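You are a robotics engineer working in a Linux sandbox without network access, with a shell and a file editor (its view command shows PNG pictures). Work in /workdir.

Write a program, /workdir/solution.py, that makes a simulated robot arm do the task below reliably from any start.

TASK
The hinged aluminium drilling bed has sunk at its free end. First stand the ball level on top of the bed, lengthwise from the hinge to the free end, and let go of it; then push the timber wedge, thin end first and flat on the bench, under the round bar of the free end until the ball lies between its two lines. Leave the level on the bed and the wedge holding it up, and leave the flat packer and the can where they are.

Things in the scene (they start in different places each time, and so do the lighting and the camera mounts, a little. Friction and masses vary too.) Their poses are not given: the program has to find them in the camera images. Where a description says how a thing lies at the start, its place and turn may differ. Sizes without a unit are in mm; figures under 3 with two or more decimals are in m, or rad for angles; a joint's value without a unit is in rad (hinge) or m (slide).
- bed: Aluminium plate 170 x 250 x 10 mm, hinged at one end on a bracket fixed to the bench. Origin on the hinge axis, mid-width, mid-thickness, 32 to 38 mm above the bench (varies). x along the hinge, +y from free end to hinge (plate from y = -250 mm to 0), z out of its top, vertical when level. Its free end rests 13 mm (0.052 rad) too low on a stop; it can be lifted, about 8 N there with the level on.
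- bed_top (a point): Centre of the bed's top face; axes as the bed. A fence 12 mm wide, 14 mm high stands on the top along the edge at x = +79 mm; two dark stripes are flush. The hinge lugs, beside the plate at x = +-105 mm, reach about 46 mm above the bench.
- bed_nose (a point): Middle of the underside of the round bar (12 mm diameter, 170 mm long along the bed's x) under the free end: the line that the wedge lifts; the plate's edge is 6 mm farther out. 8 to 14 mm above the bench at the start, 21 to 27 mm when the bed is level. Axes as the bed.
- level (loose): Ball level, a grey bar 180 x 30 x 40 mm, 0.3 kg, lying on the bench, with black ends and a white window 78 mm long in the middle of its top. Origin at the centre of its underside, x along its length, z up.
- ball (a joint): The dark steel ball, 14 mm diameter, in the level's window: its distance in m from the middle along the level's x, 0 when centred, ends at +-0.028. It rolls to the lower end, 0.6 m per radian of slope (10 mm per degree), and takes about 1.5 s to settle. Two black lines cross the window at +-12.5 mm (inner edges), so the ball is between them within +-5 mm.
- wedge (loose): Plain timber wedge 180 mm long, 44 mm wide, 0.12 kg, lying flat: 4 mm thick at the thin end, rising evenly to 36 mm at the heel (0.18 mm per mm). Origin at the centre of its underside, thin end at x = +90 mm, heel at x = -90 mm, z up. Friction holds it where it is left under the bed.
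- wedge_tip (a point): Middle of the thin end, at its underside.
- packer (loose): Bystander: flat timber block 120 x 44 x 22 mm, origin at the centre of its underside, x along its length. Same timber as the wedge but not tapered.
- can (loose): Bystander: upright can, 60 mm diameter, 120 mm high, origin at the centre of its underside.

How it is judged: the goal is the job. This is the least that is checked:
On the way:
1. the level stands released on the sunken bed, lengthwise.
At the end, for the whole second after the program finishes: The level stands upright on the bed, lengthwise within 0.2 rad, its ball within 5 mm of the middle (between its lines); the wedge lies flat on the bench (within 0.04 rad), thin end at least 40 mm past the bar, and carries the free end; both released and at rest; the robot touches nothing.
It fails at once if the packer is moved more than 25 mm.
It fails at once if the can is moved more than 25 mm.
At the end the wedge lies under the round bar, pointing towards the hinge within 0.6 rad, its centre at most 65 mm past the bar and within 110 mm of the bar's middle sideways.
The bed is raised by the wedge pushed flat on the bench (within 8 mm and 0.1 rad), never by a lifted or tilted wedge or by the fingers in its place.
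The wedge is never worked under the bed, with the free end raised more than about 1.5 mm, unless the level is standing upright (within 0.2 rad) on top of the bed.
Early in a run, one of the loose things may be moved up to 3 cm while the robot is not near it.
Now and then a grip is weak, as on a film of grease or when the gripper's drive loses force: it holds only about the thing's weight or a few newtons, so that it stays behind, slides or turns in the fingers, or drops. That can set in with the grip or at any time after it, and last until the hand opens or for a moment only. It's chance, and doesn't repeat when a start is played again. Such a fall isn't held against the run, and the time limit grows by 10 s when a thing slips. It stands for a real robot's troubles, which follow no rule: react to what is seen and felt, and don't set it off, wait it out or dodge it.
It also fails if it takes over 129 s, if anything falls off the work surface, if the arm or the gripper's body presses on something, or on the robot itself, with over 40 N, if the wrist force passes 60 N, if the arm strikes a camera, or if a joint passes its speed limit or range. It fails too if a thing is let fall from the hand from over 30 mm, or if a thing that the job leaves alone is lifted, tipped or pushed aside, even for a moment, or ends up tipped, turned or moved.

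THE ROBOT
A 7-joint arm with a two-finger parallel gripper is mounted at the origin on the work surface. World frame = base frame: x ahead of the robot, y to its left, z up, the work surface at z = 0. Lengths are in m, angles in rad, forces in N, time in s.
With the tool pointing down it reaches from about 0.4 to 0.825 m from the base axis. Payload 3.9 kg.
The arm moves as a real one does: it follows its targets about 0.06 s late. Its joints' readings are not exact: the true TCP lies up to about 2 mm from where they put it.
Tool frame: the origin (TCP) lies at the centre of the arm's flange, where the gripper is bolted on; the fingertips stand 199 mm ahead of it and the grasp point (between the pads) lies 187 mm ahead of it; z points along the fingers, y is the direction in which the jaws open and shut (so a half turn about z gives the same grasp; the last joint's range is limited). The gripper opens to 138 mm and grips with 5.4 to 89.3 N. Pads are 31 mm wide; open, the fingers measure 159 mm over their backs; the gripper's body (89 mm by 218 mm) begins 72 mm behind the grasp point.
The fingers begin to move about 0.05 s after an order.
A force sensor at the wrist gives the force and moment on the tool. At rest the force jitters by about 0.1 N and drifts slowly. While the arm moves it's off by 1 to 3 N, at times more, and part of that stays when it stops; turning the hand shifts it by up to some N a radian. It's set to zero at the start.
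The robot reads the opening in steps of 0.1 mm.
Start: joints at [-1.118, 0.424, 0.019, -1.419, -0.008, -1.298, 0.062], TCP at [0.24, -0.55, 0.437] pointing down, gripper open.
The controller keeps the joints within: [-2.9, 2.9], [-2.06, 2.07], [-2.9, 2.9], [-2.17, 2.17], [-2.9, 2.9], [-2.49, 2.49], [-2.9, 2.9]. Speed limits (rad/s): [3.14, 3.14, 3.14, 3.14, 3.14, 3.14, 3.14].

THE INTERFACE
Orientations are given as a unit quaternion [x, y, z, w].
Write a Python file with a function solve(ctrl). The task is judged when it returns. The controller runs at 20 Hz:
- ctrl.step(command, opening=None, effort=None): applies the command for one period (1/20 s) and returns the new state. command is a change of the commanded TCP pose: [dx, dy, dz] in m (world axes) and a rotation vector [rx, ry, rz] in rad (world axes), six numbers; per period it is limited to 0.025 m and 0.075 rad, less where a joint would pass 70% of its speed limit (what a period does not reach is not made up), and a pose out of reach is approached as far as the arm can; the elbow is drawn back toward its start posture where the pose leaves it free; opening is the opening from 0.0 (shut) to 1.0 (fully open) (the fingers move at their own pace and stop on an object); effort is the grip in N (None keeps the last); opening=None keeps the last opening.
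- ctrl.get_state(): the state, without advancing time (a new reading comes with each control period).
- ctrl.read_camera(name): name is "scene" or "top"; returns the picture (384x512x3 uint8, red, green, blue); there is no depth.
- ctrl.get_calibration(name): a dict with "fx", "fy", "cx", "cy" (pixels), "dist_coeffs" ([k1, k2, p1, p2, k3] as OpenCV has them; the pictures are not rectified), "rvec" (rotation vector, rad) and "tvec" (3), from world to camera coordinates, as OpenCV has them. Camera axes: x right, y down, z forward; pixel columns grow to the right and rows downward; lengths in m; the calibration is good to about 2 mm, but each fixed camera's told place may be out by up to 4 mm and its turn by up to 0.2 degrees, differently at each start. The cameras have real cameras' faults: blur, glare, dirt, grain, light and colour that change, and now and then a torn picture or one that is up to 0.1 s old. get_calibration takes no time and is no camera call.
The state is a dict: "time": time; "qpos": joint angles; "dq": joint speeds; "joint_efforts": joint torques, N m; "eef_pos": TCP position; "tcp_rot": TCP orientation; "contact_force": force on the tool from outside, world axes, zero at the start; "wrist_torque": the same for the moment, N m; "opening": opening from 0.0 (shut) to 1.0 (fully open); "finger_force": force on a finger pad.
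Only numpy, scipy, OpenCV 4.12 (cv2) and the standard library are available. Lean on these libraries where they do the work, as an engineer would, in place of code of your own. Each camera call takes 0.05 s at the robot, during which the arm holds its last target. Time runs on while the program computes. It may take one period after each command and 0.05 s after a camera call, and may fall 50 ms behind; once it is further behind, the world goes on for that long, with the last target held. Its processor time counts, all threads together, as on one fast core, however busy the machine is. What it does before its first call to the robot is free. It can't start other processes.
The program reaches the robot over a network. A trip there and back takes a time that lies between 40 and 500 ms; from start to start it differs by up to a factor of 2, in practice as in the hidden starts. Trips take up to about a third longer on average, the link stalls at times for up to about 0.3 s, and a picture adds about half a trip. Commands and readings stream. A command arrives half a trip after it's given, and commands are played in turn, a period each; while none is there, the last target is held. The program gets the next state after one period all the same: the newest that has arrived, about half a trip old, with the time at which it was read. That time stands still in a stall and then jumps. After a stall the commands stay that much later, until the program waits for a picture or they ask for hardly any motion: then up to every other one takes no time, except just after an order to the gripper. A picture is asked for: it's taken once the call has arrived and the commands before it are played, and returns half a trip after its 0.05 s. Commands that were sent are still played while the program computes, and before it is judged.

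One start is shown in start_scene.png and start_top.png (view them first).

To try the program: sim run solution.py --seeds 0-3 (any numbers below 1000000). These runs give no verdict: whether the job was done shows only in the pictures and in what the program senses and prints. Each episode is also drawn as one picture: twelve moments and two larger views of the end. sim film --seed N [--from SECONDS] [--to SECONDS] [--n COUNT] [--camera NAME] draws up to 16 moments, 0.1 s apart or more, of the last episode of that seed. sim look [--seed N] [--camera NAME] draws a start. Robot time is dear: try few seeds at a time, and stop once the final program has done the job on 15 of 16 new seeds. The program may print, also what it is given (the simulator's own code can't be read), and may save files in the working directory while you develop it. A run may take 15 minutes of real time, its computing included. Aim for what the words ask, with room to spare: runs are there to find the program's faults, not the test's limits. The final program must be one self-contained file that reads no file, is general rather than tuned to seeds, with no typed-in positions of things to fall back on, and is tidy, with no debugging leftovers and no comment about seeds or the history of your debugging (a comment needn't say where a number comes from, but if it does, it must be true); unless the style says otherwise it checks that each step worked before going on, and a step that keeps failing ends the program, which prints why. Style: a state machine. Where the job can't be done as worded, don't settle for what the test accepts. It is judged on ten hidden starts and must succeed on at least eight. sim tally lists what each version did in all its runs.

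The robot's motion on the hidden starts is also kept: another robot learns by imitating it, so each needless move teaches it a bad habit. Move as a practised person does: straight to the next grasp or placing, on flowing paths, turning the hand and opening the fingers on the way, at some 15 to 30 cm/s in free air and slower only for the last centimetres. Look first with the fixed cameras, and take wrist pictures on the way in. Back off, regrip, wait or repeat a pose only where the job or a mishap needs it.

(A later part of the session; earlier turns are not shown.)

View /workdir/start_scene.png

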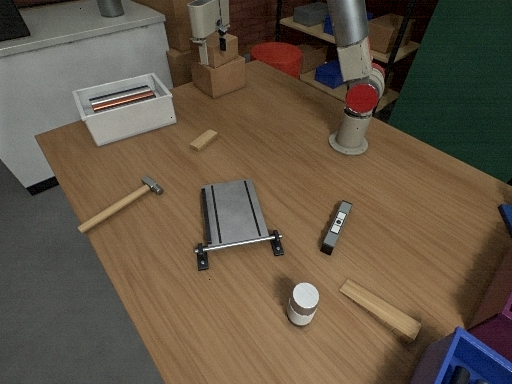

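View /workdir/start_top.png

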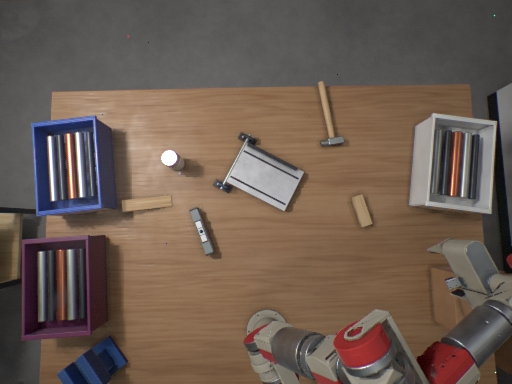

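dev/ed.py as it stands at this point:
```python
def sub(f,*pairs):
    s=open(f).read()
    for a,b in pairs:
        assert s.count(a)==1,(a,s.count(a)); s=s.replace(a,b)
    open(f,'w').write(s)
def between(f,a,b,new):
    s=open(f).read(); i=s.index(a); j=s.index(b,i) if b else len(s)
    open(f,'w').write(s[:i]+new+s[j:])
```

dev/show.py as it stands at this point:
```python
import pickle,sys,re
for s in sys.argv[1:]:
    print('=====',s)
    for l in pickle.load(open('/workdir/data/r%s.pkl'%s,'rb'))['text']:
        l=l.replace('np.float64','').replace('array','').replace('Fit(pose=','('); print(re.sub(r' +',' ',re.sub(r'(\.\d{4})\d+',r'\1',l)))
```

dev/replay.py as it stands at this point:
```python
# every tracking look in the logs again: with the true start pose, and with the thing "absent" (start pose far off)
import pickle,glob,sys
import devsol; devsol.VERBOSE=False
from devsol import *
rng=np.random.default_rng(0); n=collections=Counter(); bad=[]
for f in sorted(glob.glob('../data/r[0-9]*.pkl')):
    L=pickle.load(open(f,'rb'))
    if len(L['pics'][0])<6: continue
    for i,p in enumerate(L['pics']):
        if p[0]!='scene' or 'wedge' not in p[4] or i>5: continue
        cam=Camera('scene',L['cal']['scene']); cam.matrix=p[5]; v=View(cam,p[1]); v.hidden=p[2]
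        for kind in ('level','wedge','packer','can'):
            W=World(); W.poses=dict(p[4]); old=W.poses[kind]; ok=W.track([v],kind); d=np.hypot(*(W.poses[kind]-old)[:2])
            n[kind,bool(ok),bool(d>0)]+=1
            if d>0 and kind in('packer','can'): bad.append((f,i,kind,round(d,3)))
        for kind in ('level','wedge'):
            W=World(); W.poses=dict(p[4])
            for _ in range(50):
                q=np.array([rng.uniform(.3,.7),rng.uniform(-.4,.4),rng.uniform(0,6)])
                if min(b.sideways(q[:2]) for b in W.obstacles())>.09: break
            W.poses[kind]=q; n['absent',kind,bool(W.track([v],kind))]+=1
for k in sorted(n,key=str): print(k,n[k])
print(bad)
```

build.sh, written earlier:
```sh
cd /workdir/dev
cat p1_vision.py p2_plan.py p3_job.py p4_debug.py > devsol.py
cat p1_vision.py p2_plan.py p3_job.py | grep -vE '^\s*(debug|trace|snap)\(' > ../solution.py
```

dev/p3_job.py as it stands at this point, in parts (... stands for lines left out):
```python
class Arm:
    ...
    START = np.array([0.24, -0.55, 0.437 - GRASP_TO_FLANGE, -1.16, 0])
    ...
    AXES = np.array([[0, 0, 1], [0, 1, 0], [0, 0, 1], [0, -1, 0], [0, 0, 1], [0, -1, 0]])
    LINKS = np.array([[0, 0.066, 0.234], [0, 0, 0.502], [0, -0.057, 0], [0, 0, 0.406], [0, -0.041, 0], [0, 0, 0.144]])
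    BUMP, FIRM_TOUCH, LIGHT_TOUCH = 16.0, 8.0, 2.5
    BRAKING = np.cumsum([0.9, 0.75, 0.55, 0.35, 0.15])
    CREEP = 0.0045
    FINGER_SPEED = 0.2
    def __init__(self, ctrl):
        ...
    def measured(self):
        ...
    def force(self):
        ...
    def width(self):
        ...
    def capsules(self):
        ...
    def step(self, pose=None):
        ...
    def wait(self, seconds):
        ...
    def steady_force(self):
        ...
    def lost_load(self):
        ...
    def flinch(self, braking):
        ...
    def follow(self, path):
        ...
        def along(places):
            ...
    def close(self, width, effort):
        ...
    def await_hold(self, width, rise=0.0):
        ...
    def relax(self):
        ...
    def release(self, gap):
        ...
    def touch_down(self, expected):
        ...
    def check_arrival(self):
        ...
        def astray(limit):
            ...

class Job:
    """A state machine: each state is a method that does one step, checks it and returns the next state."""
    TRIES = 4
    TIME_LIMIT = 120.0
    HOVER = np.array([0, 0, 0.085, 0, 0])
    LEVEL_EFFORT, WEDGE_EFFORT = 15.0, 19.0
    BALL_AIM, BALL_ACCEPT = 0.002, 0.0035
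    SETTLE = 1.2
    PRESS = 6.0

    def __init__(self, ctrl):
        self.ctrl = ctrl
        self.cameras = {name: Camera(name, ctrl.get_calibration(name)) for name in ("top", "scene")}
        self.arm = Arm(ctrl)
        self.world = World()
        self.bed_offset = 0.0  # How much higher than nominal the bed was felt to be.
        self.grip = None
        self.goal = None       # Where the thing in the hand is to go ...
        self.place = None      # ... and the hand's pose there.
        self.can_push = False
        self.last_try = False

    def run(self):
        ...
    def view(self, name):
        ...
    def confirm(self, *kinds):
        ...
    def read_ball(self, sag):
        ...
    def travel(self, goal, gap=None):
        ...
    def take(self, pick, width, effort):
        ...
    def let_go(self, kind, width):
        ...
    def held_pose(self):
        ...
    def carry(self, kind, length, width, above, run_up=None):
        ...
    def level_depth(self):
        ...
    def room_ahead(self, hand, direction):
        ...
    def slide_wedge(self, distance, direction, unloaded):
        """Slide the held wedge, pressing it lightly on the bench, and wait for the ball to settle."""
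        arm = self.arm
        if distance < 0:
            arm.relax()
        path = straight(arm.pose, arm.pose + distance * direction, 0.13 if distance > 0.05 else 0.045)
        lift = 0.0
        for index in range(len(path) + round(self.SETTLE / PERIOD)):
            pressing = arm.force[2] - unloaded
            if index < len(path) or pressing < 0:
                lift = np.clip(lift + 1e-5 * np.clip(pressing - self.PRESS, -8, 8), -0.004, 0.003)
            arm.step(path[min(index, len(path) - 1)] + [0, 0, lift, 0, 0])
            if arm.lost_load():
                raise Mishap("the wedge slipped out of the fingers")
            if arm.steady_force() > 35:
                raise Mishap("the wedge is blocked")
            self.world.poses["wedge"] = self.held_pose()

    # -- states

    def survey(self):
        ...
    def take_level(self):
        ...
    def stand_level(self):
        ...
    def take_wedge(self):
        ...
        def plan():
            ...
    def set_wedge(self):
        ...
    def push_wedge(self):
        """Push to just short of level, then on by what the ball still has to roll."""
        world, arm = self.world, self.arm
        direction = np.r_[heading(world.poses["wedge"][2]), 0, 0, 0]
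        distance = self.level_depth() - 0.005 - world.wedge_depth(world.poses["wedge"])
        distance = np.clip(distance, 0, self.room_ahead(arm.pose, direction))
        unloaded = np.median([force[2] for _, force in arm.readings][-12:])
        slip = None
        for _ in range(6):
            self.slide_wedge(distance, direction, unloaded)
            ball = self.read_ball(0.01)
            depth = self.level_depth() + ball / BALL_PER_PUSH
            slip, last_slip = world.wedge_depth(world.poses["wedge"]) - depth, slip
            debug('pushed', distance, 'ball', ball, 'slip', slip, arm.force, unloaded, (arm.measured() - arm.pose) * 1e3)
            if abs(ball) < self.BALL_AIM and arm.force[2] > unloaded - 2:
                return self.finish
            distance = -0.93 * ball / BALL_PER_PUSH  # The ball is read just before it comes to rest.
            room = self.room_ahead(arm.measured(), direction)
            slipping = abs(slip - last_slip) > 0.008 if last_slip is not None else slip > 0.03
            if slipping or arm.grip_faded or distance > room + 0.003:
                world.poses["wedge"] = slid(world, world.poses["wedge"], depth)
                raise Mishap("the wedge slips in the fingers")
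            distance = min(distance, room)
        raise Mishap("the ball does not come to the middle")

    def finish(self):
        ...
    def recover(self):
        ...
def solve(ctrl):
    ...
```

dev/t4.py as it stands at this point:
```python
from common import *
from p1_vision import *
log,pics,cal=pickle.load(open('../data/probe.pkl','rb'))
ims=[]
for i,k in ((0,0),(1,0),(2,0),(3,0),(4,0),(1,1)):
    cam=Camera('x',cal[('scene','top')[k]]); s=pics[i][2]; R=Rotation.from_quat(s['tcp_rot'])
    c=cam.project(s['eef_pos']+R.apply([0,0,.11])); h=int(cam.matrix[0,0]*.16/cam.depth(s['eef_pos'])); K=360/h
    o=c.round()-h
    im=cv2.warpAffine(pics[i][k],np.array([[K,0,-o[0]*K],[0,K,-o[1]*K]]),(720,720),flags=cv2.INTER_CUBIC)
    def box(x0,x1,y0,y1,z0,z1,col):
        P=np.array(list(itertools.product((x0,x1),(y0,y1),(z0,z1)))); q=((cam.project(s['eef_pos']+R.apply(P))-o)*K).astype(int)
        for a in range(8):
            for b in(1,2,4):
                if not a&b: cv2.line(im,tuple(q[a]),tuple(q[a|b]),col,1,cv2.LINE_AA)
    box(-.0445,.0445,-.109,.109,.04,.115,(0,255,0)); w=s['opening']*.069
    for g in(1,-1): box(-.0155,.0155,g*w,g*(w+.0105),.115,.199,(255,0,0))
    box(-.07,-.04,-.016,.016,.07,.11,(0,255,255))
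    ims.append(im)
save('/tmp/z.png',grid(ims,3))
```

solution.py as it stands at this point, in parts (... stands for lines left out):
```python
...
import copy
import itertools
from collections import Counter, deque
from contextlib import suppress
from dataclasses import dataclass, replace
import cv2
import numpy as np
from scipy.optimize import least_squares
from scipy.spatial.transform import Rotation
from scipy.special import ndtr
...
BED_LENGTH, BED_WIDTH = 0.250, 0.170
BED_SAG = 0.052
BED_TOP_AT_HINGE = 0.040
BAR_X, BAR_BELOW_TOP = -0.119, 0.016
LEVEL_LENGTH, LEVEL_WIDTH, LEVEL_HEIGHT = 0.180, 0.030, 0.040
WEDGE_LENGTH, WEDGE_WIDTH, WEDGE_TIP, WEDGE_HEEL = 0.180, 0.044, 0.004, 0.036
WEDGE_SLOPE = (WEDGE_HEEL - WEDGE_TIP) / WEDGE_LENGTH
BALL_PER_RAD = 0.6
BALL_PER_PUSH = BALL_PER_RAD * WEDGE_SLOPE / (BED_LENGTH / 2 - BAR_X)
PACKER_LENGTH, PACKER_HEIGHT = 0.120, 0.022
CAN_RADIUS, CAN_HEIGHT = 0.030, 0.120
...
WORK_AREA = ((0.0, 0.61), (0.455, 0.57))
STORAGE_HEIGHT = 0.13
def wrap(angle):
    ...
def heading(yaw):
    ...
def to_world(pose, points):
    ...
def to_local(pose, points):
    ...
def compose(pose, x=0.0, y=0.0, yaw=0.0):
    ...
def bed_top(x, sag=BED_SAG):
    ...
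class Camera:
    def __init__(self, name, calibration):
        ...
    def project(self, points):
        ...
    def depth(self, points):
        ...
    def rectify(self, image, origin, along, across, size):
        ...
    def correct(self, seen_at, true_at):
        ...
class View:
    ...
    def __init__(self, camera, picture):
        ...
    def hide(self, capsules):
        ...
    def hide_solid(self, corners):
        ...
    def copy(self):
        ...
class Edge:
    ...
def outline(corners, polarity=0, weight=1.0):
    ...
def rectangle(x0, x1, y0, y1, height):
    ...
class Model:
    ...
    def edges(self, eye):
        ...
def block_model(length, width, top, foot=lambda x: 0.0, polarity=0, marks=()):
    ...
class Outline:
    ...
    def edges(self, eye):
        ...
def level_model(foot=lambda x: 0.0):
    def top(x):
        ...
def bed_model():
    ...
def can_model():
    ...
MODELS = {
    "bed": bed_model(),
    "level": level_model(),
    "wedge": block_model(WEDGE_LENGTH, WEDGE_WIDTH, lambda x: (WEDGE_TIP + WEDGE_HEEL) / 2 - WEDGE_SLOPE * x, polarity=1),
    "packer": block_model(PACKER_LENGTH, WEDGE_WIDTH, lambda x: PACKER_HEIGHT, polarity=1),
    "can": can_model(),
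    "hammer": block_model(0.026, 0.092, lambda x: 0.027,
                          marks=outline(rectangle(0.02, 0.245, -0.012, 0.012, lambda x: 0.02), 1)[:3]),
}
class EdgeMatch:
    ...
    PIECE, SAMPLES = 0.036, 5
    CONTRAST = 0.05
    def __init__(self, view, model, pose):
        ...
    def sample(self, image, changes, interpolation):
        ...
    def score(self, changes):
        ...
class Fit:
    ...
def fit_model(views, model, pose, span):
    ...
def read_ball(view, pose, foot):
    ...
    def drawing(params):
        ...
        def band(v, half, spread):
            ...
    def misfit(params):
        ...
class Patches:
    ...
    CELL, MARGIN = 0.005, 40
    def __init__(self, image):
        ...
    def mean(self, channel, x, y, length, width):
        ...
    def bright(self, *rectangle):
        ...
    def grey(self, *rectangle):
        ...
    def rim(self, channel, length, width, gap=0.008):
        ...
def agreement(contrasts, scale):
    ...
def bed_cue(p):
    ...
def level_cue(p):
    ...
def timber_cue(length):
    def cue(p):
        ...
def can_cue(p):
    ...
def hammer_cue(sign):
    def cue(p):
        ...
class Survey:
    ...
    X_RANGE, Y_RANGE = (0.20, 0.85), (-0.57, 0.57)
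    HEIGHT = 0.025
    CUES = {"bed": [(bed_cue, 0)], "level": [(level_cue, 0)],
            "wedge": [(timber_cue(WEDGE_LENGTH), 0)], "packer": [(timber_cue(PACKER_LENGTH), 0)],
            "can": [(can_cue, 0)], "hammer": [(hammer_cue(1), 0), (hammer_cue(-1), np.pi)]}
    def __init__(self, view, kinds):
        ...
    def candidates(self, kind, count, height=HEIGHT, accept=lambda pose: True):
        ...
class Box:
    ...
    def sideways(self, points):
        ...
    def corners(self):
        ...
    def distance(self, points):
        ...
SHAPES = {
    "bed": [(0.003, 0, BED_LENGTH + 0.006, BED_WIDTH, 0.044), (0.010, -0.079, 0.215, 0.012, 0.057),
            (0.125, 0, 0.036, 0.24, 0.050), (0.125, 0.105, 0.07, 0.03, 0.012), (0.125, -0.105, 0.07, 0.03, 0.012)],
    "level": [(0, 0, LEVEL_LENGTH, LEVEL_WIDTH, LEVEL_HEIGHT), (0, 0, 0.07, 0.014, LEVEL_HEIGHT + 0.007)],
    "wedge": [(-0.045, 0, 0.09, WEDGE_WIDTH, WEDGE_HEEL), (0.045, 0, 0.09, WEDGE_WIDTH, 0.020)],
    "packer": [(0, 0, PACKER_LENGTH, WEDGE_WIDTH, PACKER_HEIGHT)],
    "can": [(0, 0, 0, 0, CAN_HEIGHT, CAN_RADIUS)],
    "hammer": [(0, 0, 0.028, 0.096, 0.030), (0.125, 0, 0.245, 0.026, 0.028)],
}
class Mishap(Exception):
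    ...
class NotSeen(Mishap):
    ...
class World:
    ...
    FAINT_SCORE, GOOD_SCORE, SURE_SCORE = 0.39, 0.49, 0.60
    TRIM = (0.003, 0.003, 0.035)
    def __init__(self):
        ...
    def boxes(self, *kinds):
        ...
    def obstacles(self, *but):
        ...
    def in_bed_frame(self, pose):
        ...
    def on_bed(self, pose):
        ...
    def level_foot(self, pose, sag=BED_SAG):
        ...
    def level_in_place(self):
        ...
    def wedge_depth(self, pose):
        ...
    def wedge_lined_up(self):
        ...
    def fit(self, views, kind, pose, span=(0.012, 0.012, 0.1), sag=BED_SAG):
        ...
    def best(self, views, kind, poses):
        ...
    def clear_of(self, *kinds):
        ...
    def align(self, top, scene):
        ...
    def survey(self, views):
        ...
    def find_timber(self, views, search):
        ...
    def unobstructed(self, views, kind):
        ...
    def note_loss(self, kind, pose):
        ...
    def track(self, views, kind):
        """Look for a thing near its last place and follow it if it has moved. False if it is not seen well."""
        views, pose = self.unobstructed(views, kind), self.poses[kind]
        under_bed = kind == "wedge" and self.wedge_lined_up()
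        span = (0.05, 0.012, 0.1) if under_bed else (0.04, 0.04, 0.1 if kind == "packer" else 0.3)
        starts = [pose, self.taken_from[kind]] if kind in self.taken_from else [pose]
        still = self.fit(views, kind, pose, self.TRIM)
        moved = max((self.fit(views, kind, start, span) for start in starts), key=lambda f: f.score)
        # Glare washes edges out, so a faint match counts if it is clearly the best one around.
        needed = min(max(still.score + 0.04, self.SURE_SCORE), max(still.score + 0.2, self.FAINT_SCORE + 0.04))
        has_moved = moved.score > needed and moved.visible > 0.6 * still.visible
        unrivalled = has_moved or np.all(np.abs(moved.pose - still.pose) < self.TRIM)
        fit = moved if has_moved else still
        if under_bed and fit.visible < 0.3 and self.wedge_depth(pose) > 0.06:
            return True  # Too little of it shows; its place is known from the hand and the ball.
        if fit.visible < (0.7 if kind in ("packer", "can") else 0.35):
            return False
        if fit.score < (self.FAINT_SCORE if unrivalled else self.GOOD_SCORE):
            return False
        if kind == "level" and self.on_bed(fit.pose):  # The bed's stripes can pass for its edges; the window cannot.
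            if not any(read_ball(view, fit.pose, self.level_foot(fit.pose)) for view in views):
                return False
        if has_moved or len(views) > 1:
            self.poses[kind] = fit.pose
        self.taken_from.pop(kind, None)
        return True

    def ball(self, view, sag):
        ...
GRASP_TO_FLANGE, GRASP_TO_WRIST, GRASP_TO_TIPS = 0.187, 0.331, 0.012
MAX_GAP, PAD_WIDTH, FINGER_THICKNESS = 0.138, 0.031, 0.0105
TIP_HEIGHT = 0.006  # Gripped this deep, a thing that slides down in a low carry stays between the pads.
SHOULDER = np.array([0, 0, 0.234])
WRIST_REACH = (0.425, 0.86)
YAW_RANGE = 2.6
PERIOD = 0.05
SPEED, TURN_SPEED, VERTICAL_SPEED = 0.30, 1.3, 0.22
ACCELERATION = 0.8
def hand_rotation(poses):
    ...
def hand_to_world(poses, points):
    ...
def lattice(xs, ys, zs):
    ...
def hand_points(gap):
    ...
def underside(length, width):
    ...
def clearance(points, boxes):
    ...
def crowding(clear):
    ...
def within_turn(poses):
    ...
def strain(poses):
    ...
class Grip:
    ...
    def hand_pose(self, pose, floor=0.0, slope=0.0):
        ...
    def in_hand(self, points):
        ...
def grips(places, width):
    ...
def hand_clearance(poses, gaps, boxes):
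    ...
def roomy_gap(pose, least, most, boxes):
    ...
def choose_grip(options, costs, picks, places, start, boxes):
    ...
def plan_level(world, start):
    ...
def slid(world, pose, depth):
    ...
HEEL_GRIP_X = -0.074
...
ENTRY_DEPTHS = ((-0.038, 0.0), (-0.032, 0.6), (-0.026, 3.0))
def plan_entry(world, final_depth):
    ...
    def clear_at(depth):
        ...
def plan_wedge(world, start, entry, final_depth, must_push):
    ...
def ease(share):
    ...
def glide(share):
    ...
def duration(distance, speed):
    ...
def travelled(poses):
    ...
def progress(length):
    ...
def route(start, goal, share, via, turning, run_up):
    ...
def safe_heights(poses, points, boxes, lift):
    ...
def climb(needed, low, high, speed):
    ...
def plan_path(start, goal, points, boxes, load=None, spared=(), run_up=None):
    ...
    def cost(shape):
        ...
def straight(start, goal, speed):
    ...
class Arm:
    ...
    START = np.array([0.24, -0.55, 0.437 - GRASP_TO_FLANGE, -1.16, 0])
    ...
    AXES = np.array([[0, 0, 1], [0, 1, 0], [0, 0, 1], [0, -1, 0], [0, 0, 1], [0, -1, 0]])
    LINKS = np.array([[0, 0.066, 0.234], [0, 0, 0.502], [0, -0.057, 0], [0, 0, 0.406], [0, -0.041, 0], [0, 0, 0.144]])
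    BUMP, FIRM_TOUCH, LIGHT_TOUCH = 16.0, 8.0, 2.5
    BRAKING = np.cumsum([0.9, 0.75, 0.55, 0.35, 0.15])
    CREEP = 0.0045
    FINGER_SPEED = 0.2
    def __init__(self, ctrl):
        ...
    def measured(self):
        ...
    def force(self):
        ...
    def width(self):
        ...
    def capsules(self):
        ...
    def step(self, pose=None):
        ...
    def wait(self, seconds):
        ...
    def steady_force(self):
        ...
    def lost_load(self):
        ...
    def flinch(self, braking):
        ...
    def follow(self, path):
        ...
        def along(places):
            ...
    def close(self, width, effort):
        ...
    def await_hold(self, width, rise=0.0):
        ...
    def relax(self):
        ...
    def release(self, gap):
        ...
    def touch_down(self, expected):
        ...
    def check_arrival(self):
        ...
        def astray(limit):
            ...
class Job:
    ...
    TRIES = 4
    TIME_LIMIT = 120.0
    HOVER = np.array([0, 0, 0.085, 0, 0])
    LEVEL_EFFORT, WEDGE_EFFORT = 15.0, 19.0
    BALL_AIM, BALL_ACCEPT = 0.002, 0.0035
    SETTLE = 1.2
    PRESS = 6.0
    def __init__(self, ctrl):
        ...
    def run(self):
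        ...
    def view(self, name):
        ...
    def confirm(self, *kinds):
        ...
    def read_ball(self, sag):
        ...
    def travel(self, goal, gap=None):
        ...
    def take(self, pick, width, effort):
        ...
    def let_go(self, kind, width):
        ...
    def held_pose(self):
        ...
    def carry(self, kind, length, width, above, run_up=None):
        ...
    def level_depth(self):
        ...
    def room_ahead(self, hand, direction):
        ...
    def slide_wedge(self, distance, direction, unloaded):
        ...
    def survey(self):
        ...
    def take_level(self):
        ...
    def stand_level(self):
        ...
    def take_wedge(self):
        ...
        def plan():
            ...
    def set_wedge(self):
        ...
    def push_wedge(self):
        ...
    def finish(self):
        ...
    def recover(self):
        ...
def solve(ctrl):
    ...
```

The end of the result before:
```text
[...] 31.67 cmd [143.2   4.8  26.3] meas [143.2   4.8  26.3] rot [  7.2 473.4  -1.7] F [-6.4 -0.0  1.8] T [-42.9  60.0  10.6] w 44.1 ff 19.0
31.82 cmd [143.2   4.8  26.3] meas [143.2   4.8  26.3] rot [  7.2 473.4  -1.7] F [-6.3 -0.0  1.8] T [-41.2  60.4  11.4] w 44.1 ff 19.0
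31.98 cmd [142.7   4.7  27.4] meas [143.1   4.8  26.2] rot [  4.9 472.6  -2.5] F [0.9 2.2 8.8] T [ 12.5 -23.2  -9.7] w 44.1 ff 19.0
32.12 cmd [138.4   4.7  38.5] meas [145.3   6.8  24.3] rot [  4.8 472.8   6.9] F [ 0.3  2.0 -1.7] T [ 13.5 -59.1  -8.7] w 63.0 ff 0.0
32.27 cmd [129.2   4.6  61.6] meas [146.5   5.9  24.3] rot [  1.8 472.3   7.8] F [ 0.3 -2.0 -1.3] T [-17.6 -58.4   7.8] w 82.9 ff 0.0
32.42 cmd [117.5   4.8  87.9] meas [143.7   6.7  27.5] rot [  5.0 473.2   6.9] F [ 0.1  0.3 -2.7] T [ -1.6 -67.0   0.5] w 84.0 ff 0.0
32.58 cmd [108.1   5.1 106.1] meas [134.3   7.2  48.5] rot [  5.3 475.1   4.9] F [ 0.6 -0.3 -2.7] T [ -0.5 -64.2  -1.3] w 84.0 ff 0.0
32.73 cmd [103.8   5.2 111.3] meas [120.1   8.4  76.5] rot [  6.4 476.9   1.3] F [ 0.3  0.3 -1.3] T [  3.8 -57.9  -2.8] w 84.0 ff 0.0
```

```bash
cd /workdir/dev && python3 - <<'P'
from ed import *
sub('p3_job.py',("""        if distance < 0:
            arm.relax()
        path = straight(arm.pose, arm.pose + distance * direction, 0.13 if distance > 0.05 else 0.045)
""","""        sign, fine = np.sign(distance), distance < 0.05
        if fine:  # Friction holds the arm until its target leads by a good part of the long push's lag.
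            distance += sign * max(0.65 * self.lag - sign * (arm.pose - arm.measured()) @ direction, 0)
        path = straight(arm.pose, arm.pose + distance * direction, 0.05 if fine else 0.13)
"""),
("""            self.world.poses["wedge"] = self.held_pose()

    # -- states""","""            self.world.poses["wedge"] = self.held_pose()
        if not fine:
            self.lag = (arm.pose - arm.measured()) @ direction

    # -- states"""),
("        self.can_push = False\n","        self.can_push = False\n        self.lag = 0.0         # How far the hand stayed behind its target in the push.\n"),
("        slip = None\n","        slips = []\n"),
("""            slip, last_slip = world.wedge_depth(world.poses["wedge"]) - depth, slip
""","""            slips.append(world.wedge_depth(world.poses["wedge"]) - depth)
"""),("'slip', slip,","'slip', slips[-1],"),
("abs(slip - last_slip) > 0.008 if last_slip is not None else slip > 0.03","slips[0] > 0.03 or abs(slips[-1] - slips[0]) > 0.008"),
("BALL_AIM, BALL_ACCEPT = 0.002, 0.0035","BALL_AIM, BALL_ACCEPT = 0.0024, 0.0035"))
P
sh build.sh; cd ..; (cat dev/devsol.py; cat <<'P'
_ld = Job.level_depth
Job.level_depth = lambda s: _ld(s) + 0.026
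P
) > dev/faultsol.py; sh /tmp/runf.sh 300,7; cd dev; python3 show.py 300 7 | grep -E '===|pushed|STATE (fin|push|rec)'
```

```text
seed 300: ran (35.98 s, 0.54 s of it while the program computed)
  peaks (forces smoothed over 0.04 s; joint_speed as a share of its limit): {'wrist_N': 19.3, 'joint_speed': 0.27}
  printed:
    Done: the ball is +0.2 mm from the middle.
seed 7: ran (30.8 s, 0.62 s of it while the program computed)
  peaks (forces smoothed over 0.04 s; joint_speed as a share of its limit): {'wrist_N': 21.65, 'joint_speed': 0.55}
  printed:
    Done: the ball is -1.7 mm from the middle.
seed 7 drawn, picture: /workdir/pics/film_81_7.png
seed 300 drawn, picture: /workdir/pics/film_81_300.png
2 run

===== 300
21.57 STATE push_wedge
25.79 pushed 0.1711 ball 0.0034 slip -0.0368 [-3.2985 -7.245 4.656 ] -1.3527 [-12.0792 -21.4052 -0.7145 -18.0214 -23.6562]
29.28 pushed -0.0072 ball -0.0068 slip -0.0309 [ 3.0724 6.2699 13.4609] -1.3527 [ 2.5071 5.3597 -2.5897 4.2415 1.5707]
32.41 pushed 0.0146 ball 0.0004 slip -0.0338 [-2.2061 -5.5006 -1.9513] -1.3527 [-11.1063 -13.8159 -2.479 -17.7061 -16.2894]
32.41 STATE finish
===== 7
21.19 STATE push_wedge
25.34 pushed 0.1715 ball -0.0028 slip -0.0209 [-3.6851 -6.2002 5.4042] -1.8425 [-10.8947 -19.9879 -1.7102 -17.5931 -22.1506]
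27.24 pushed 0.0060 ball -0.0014 slip -0.0197 [-4.9213 -7.4923 6.4708] -1.8425 [-11.4318 -21.5875 -1.7757 -17.9841 -23.7977]
27.24 STATE finish
```

```bash
cd /workdir/dev && python3 - <<'P'
from ed import *
sub('p3_job.py',("""        if fine:  # Friction holds the arm until its target leads by a good part of the long push's lag.
            distance += sign * max(0.65 * self.lag - sign * (arm.pose - arm.measured()) @ direction, 0)
""","""        if fine:  # Friction holds the arm until its target leads it; less so on the way out.
            lead = (0.65 if sign > 0 else 0.2) * self.lag
            distance += sign * max(lead - sign * (arm.pose - arm.measured()) @ direction, 0)
"""))
P
sh build.sh; cd ..; (cat dev/devsol.py; cat <<'P'
_ld = Job.level_depth
Job.level_depth = lambda s: _ld(s) + 0.04
_ra = Job.room_ahead
Job.room_ahead = lambda s, h, d: _ra(s, h, d) + 0.018
P
) > dev/faultsol.py; sh /tmp/runf.sh 7,24; cd dev; python3 show.py 7 24 | grep -E '===|pushed|STATE (fin|push|rec)'
```

```text
seed 7: ran (46.91 s, 1.04 s of it while the program computed)
  peaks (forces smoothed over 0.04 s; joint_speed as a share of its limit): {'wrist_N': 23.77, 'joint_speed': 0.5}
  printed:
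    push_wedge: the wedge slips in the fingers; trying again.
    recover: the wedge is not where it was; trying again.
    Done: the ball is -1.5 mm from the middle.
seed 24: ran (37.59 s, 0.53 s of it while the program computed)
  peaks (forces smoothed over 0.04 s; joint_speed as a share of its limit): {'wrist_N': 22.15, 'joint_speed': 0.25}
  printed:
    Done: the ball is -0.9 mm from the middle.
seed 7 drawn, picture: /workdir/pics/film_83_7.png
seed 24 drawn, picture: /workdir/pics/film_83_24.png
2 run

===== 7
22.19 STATE push_wedge
25.61 pushed 0.1210 ball -0.0153 slip -0.0475 [-6.218 0.2125 13.4116] -1.8413 [-1.0837 -0.7616 1.5825 1.0077 -7.6505]
25.61 STATE recover
37.19 STATE push_wedge
39.73 pushed 0.0610 ball 0.0046 slip -0.0520 [ -5.525 -13.4151 -4.71 ] -1.4219 [ -9.0581 -19.1955 3.4398 -29.8379 21.3784]
42.74 pushed -0.0097 ball 0.0005 slip -0.0457 [ 1.5909 -0.6243 2.6035] -1.4219 [ 6.8623 6.6651 1.9357 8.8338 -3.8144]
42.74 STATE finish
===== 24
20.12 STATE push_wedge
24.62 pushed 0.1910 ball 0.0155 slip -0.0625 [ -6.7833 -14.5082 14.7768] -1.9110 [ -3.2529 -10.3259 -3.2803 -8.0663 -11.1671]
27.97 pushed -0.0329 ball 0.0028 slip -0.0693 [-1.4371 -2.8151 -5.9005] -1.9110 [-0.0654 -0.4685 0.4958 1.1991 -0.3904]
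29.91 pushed -0.0060 ball -0.0048 slip -0.0594 [-1.0563 2.9905 3.7141] -1.9110 [-0.8659 0.7484 1.001 1.4479 1.7128]
32.20 pushed 0.0102 ball -0.0049 slip -0.0584 [-6.4806 -5.3167 20.0951] -1.9110 [ -0.6067 -17.3214 0.2219 -9.9876 -6.4496]
34.21 pushed 0.0105 ball -0.0005 slip -0.0611 [-4.1997 -8.2191 17.0737] -1.9110 [ 1.4789 -21.2708 -0.5534 -14.374 -11.2478]
34.21 STATE finish
```

```bash
cd /workdir/dev; python3 show.py 7 | grep -vE 'sync|track (can|packer)' | tail -42
```

```text
9.98 path (None, None, None) top 0.1163 n 81 13 0
14.68 track level 1 (([ 0.6582, -0.0187, 1.1734]), score=0.6796, visible=1.0000) (([ 0.6583, -0.0187, 1.179 ]), score=0.6764, visible=1.0000) [ 0.66 -0.018 1.154]
14.68 track wedge 1 (([ 0.384 , -0.4323, 1.9405]), score=0.6281, visible=0.9999) (([ 0.3839, -0.4324, 1.9466]), score=0.6280, visible=0.9999) [ 0.3831 -0.4327 1.9366]
14.68 path (None, None, None) top 0.1030 n 18 0 0
15.68 STATE set_wedge
15.68 path (None, None, None) top 0.0440 n 41 4 2
16.18 closed 0.0442 19.0030 0.0017 -0.0006
18.88 STATE take_wedge
18.88 grip Grip(x=-0.074, z=(0.0246), flip=3.1415, pitch=(-0.6), gap=0.0839) clear 0.0461 [0.] [0.]
18.88 home -0.0174 0.0461
18.88 path (None, None, None) top 0.1097 n 27 0 0
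20.70 track level 1 (([ 0.6578, -0.0181, 1.1618]), score=0.6988, visible=1.0000) (([ 0.6581, -0.0181, 1.159 ]), score=0.6970, visible=1.0000) [ 0.66 -0.018 1.154]
20.70 track wedge 1 (([ 0.5579, -0.2462, 1.154 ]), score=0.7549, visible=0.9100) (([ 0.5579, -0.2463, 1.154 ]), score=0.7549, visible=0.9100) [ 0.5584 -0.2475 1.154 ]
20.70 path (None, None, None) top 0.1097 n 18 0 0
22.19 closed 0.0442 19.0156 0.0000 -0.0012
22.19 STATE push_wedge
25.61 ball scene ((-0.0153), 0.0005)
25.61 pushed 0.1210 ball -0.0153 slip -0.0475 [-6.218 0.2125 13.4116] -1.8413 [-1.0837 -0.7616 1.5825 1.0077 -7.6505]
25.61 STATE recover
27.79 track level 1 (([ 0.6576, -0.0202, 1.1734]), score=0.7143, visible=1.0000) (([ 0.6576, -0.0203, 1.174 ]), score=0.7141, visible=1.0000) [ 0.66 -0.018 1.154]
27.79 track wedge 1 (([ 0.627 , -0.0957, -5.1854]), score=0.5571, visible=0.2887) (([ 0.6073, -0.1313, -5.1193]), score=0.6955, visible=0.3280) [ 0.6255 -0.0942 -5.131 ]
28.27 track wedge 2 (([ 0.627 , -0.0957, -5.1854]), score=0.5571, visible=0.2887) (([ 0.6073, -0.1313, -5.1193]), score=0.6955, visible=0.3280) [ 0.6255 -0.0942 -5.131 ]
28.27 STATE survey
28.27 path (None, None, None) top 0.2500 n 52 0 0
31.75 track wedge 2 (([ 0.6259, -0.0981, -5.1932]), score=0.5828, visible=0.5685) (([ 0.6047, -0.1355, -5.0999]), score=0.7655, visible=0.8586) [ 0.6255 -0.0942 -5.131 ]
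31.75 poses {'bed': ([ 0.6584, -0.0217, 1.154 ]), 'level': ([ 0.6572, -0.0194, 1.1618]), 'can': ([0.5879, 0.3892, 1.0996]), 'hammer': ([ 0.6885, -0.2601, 0.2986]), 'wedge': ([ 0.6047, -0.1355, -5.0999]), 'packer': ([0.4453, 0.3914, 0.388 ])}
31.75 STATE take_wedge
31.75 grip Grip(x=-0.074, z=(0.0246), flip=0, pitch=(0.6), gap=0.0839) clear 0.0222 [0.] [0.]
31.75 home -0.0179 0.0222
31.75 path (None, None, None) top 0.2500 n 65 0 0
35.68 track level 1 (([ 0.6574, -0.0206, 1.1696]), score=0.7131, visible=0.9999) (([ 0.6577, -0.0205, 1.1768]), score=0.7131, visible=0.9999) [ 0.6572 -0.0194 1.1618]
35.68 track wedge 1 (([ 0.6048, -0.1345, -5.0999]), score=0.7055, visible=0.4179) (([ 0.6047, -0.1346, -5.0999]), score=0.7055, visible=0.4179) [ 0.6047 -0.1355 -5.0999]
35.68 path (None, None, None) top 0.1097 n 18 0 0
37.19 closed 0.0448 19.0012 0.0000 -0.0001
37.19 STATE push_wedge
39.73 ball scene ((0.0045), 0.0006)
39.73 pushed 0.0610 ball 0.0046 slip -0.0520 [ -5.525 -13.4151 -4.71 ] -1.4219 [ -9.0581 -19.1955 3.4398 -29.8379 21.3784]
42.74 ball scene ((0.0004), 0.0006)
42.74 pushed -0.0097 ball 0.0005 slip -0.0457 [ 1.5909 -0.6243 2.6035] -1.4219 [ 6.8623 6.6651 1.9357 8.8338 -3.8144]
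42.74 STATE finish
43.05 path (None, None, None) top 0.1080 n 32 5 5
45.42 ball scene ((-0.0015), 0.0005)
```

```bash
cd /workdir/dev && python3 - <<'P'
from ed import *
sub('p1_vision.py',('("packer", "can") else 0.35)','("packer", "can") else 0.3)'))
P
sh build.sh; python3 replay.py | head -2; cd ..; md5sum solution.py; sim run solution.py --seeds 400-403
```

```text
('absent', 'level', False) 98
('absent', 'wedge', False) 98
1cdbe0b7003261dc65fc93ceb0a6d9aa  solution.py
seed 400: ran (28.08 s, 0.65 s of it while the program computed)
  peaks (forces smoothed over 0.04 s; joint_speed as a share of its limit): {'wrist_N': 15.03, 'joint_speed': 0.29}
  printed:
    Done: the ball is -0.5 mm from the middle.
seed 401: ran (32.01 s, 0.6 s of it while the program computed)
  peaks (forces smoothed over 0.04 s; joint_speed as a share of its limit): {'wrist_N': 16.62, 'joint_speed': 0.41}
  printed:
    Done: the ball is -0.1 mm from the middle.
seed 402: ran (29.47 s, 0.71 s of it while the program computed)
  peaks (forces smoothed over 0.04 s; joint_speed as a share of its limit): {'wrist_N': 14.97, 'joint_speed': 0.24}
  printed:
    Done: the ball is -0.3 mm from the middle.
seed 403: ran (29.48 s, 0.55 s of it while the program computed)
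  peaks (forces smoothed over 0.04 s; joint_speed as a share of its limit): {'wrist_N': 16.22, 'joint_speed': 0.37}
  printed:
    Done: the ball is -1.8 mm from the middle.
seed 400 drawn, picture: /workdir/pics/film_87_400.png
seed 401 drawn, picture: /workdir/pics/film_87_401.png
seed 402 drawn, picture: /workdir/pics/film_87_402.png
seed 403 drawn, picture: /workdir/pics/film_87_403.png
4 run
```

```bash
cd /workdir; sim run solution.py --seeds 404-407 | grep -v drawn; cat > dev/ends.py <<'P'
import cv2,glob,sys,numpy as np,os
ims=[]
for s in sys.argv[1:]:
    f=max(glob.glob('/workdir/pics/film_*_%s.png'%s),key=os.path.getmtime); im=cv2.imread(f)
    a=im[760:950,150:500]; b=im[790:1040,690:1090]
    t=np.vstack([cv2.resize(a,(480,260),interpolation=cv2.INTER_CUBIC),cv2.resize(b,(480,300),interpolation=cv2.INTER_CUBIC)]); cv2.putText(t,s,(5,25),0,.8,(0,255,255),2); ims.append(t)
cv2.imwrite('/tmp/z.png',np.vstack([np.hstack(ims[i:i+4]) for i in range(0,len(ims),4)]))
P
python3 dev/ends.py 400 401 402 403 404 405 406 407
```

View /tmp/z.png

```text
seed 404: ran (28.72 s, 0.55 s of it while the program computed)
  peaks (forces smoothed over 0.04 s; joint_speed as a share of its limit): {'wrist_N': 14.1, 'joint_speed': 0.68}
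  printed:
    Done: the ball is +1.1 mm from the middle.
seed 405: ran (31.82 s, 0.55 s of it while the program computed)
  peaks (forces smoothed over 0.04 s; joint_speed as a share of its limit): {'wrist_N': 15.03, 'joint_speed': 0.41}
  printed:
    Done: the ball is +0.2 mm from the middle.
seed 406: ran (28.43 s, 0.6 s of it while the program computed)
  peaks (forces smoothed over 0.04 s; joint_speed as a share of its limit): {'wrist_N': 11.19, 'joint_speed': 0.35}
  printed:
    Done: the ball is -0.5 mm from the middle.
seed 407: ran (29.36 s, 0.59 s of it while the program computed)
  peaks (forces smoothed over 0.04 s; joint_speed as a share of its limit): {'wrist_N': 15.65, 'joint_speed': 0.4}
  printed:
    Done: the ball is +0.3 mm from the middle.
4 run
```

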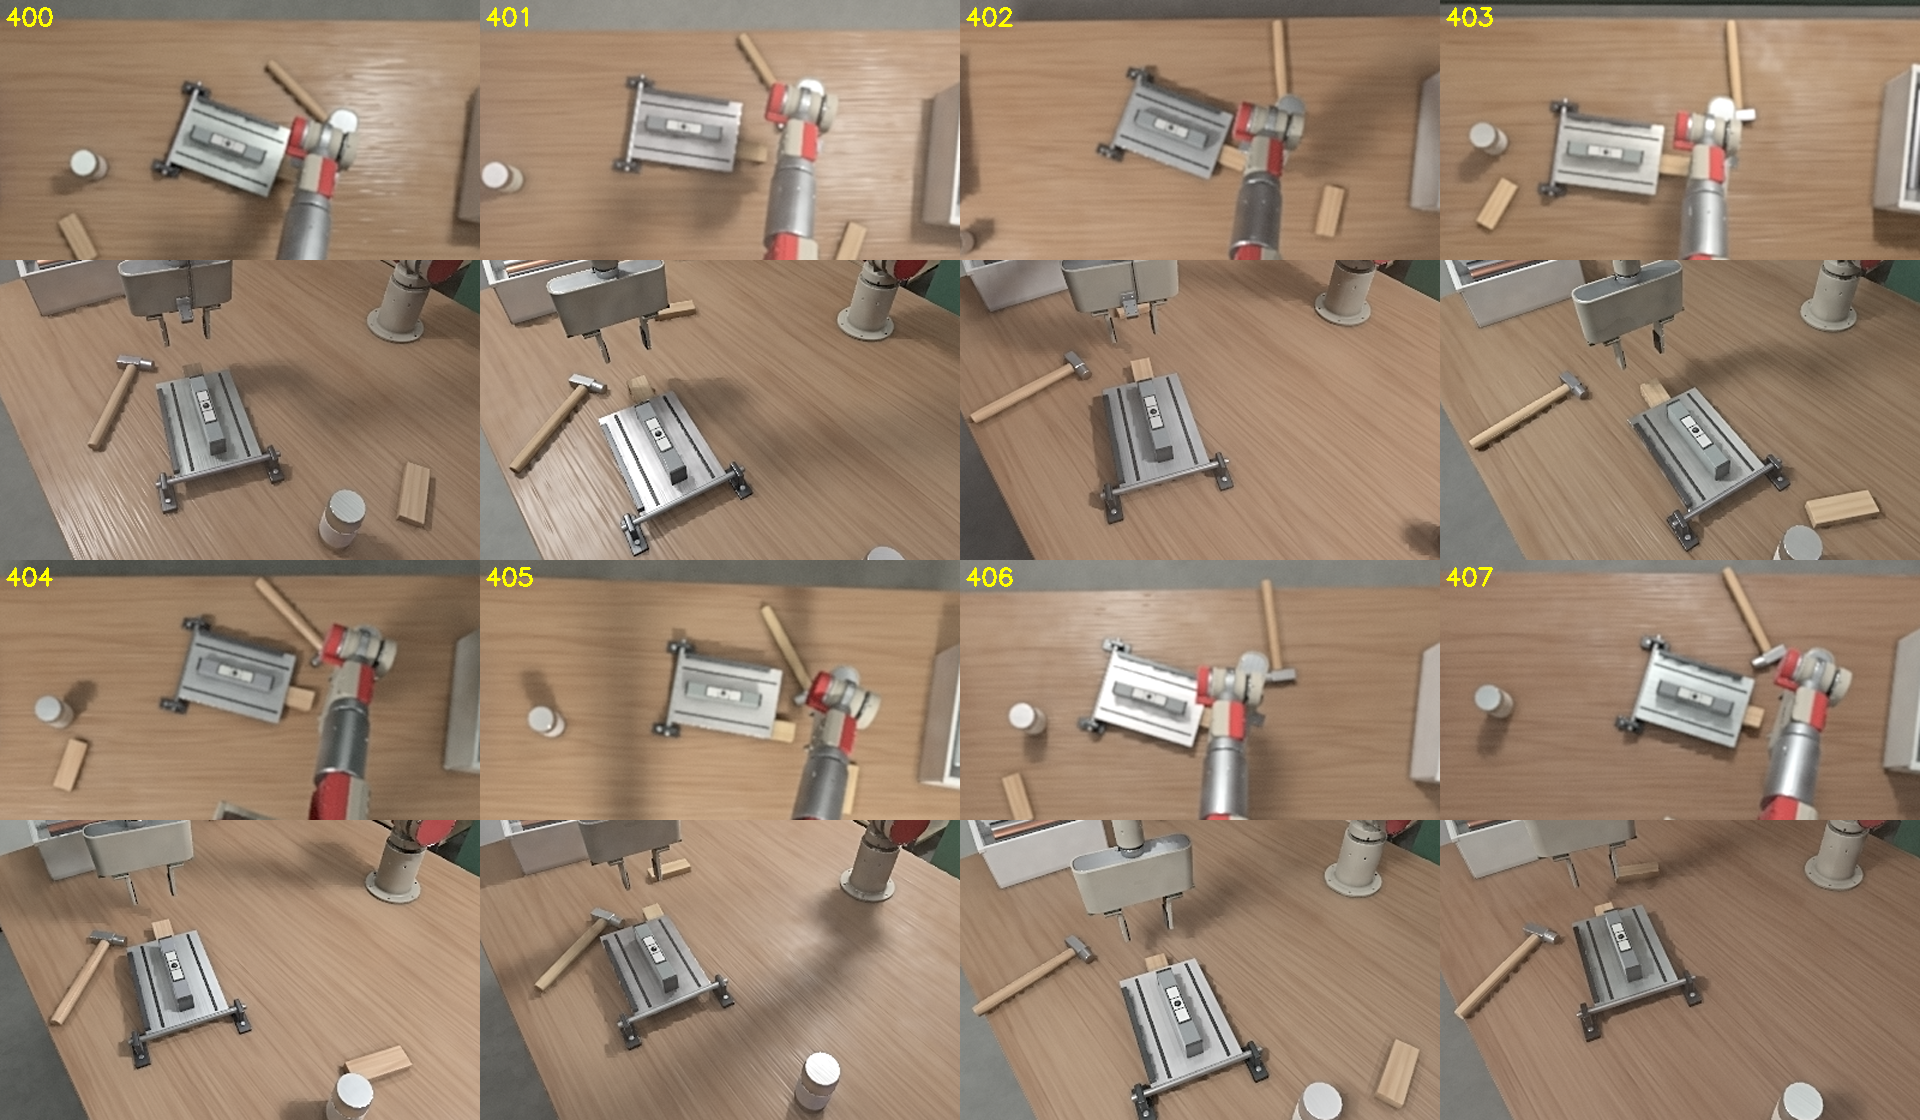

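```bash
cd /workdir; sim run solution.py --seeds 408-411 | grep -v drawn
```

```text
seed 408: ran (28.52 s, 0.47 s of it while the program computed)
  peaks (forces smoothed over 0.04 s; joint_speed as a share of its limit): {'wrist_N': 11.19, 'joint_speed': 0.41}
  printed:
    Done: the ball is +0.3 mm from the middle.
seed 409: ran (41.61 s, 1.38 s of it while the program computed)
  peaks (forces smoothed over 0.04 s; joint_speed as a share of its limit): {'wrist_N': 15.93, 'joint_speed': 0.72}
  printed:
    stand_level: the load slipped out of the fingers; trying again.
    Done: the ball is -1.1 mm from the middle.
seed 410: ran (30.39 s, 0.63 s of it while the program computed)
  peaks (forces smoothed over 0.04 s; joint_speed as a share of its limit): {'wrist_N': 12.79, 'joint_speed': 0.3}
  printed:
    Done: the ball is -0.4 mm from the middle.
seed 411: ran (29.86 s, 0.71 s of it while the program computed)
  peaks (forces smoothed over 0.04 s; joint_speed as a share of its limit): {'wrist_N': 14.87, 'joint_speed': 0.38}
  printed:
    Done: the ball is -1.1 mm from the middle.
4 run
```

```bash
cd /workdir; sim run solution.py --seeds 412-415 | grep -v drawn; python3 dev/ends.py 408 409 410 411 412 413 414 415; sim tally | tail -22; md5sum solution.py
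```

View /tmp/z.png

```text
seed 412: ran (28.9 s, 1.06 s of it while the program computed)
  peaks (forces smoothed over 0.04 s; joint_speed as a share of its limit): {'wrist_N': 11.6, 'joint_speed': 0.38}
  printed:
    Done: the ball is -1.5 mm from the middle.
seed 413: ran (33.65 s, 0.91 s of it while the program computed)
  peaks (forces smoothed over 0.04 s; joint_speed as a share of its limit): {'wrist_N': 13.72, 'joint_speed': 0.43}
  printed:
    Done: the ball is +1.2 mm from the middle.
seed 414: ran (36.96 s, 0.62 s of it while the program computed)
  peaks (forces smoothed over 0.04 s; joint_speed as a share of its limit): {'wrist_N': 9.84, 'joint_speed': 0.48}
  printed:
    Done: the ball is -0.0 mm from the middle.
seed 415: ran (32.58 s, 1.03 s of it while the program computed)
  peaks (forces smoothed over 0.04 s; joint_speed as a share of its limit): {'wrist_N': 15.47, 'joint_speed': 0.35}
  printed:
    Done: the ball is -0.2 mm from the middle.
4 run
versions 1-16: 58 runs
version 17, dev/faultsol.py: 1 runs, on seeds 17; peak wrist force 14 N, highest fall 0 mm, largest shift of a thing to be left alone 0 mm
version 18, dev/faultsol.py: 1 runs, on seeds 18; peak wrist force 15 N, highest fall 2 mm, largest shift of a thing to be left alone 0 mm
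version 19, dev/faultsol.py: 1 runs, on seeds 17; peak wrist force 15 N, highest fall 0 mm, largest shift of a thing to be left alone 0 mm
version 20, dev/devsol.py: 4 runs, on seeds 100-103; peak wrist force 20 N, highest fall 1 mm, largest shift of a thing to be left alone 0 mm
version 21, dev/devsol.py: 4 runs, on seeds 25-26,103-104; peak wrist force 18 N, highest fall 0 mm, largest shift of a thing to be left alone 0 mm
version 22, solution.py: 4 runs, on seeds 200-203; peak wrist force 22 N, highest fall 0 mm, largest shift of a thing to be left alone 0 mm
version 23, dev/devsol.py: 1 runs, on seeds 203; peak wrist force 22 N, highest fall 0 mm, largest shift of a thing to be left alone 0 mm
version 24, solution.py: 4 runs, on seeds 300-303; peak wrist force 21 N, highest fall 0 mm, largest shift of a thing to be left alone 0 mm
version 25, dev/devsol.py: 1 runs, on seeds 300; peak wrist force 11 N, highest fall 0 mm, largest shift of a thing to be left alone 0 mm
version 26, dev/faultsol.py: 2 runs, on seeds 7,300; peak wrist force 22 N, highest fall 0 mm, largest shift of a thing to be left alone 0 mm
version 27, dev/faultsol.py: 2 runs, on seeds 7,24; peak wrist force 24 N, highest fall 0 mm, largest shift of a thing to be left alone 0 mm
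version 28, solution.py as it stands: 16 runs, on seeds 400-415; peak wrist force 17 N, highest fall 0 mm, largest shift of a thing to be left alone 0 mm
1cdbe0b7003261dc65fc93ceb0a6d9aa  solution.py
```

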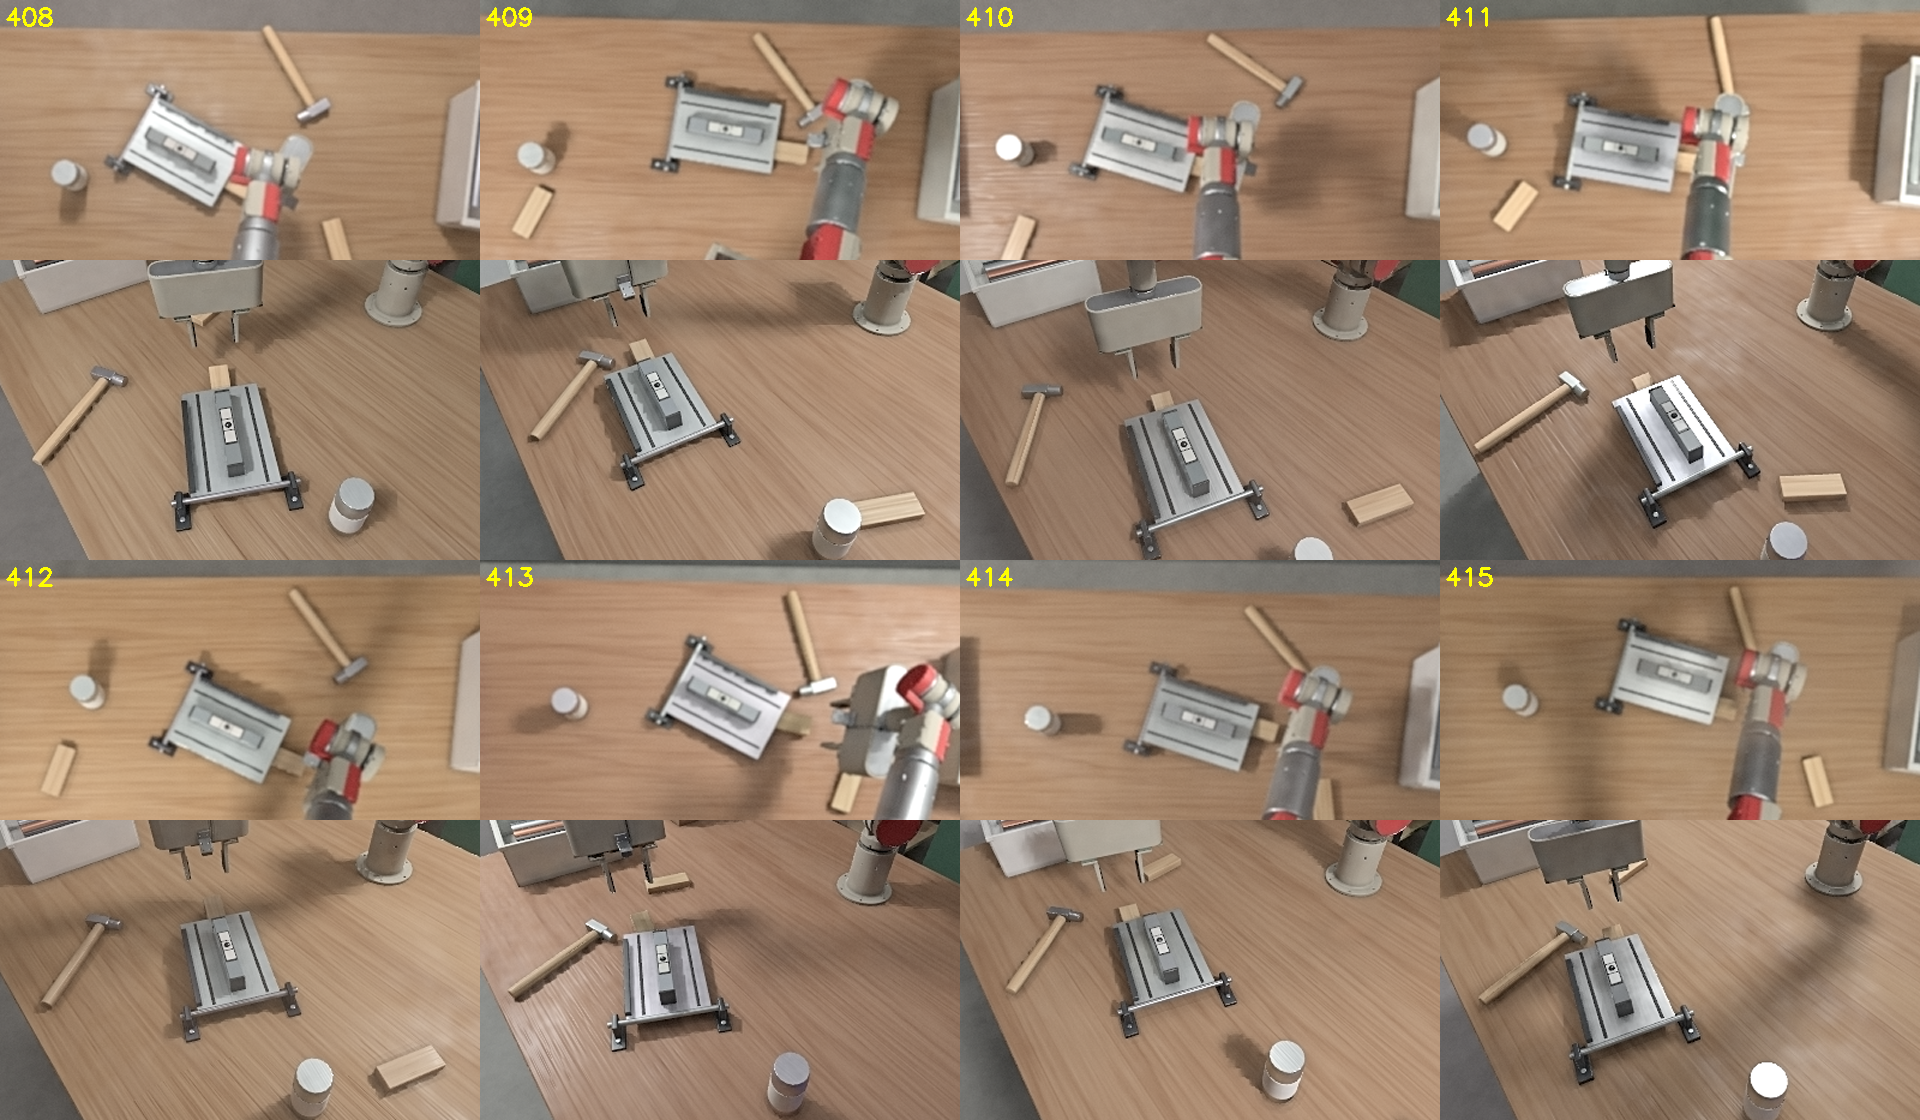

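```bash
cd /workdir; grep -cE 'debug|trace\(|snap\(|seed|open\(|pickle' solution.py; python3 -c "import ast;ast.parse(open('solution.py').read())"; md5sum solution.py; wc -l solution.py
```

```text
0
1cdbe0b7003261dc65fc93ceb0a6d9aa  solution.py
1397 solution.py
```

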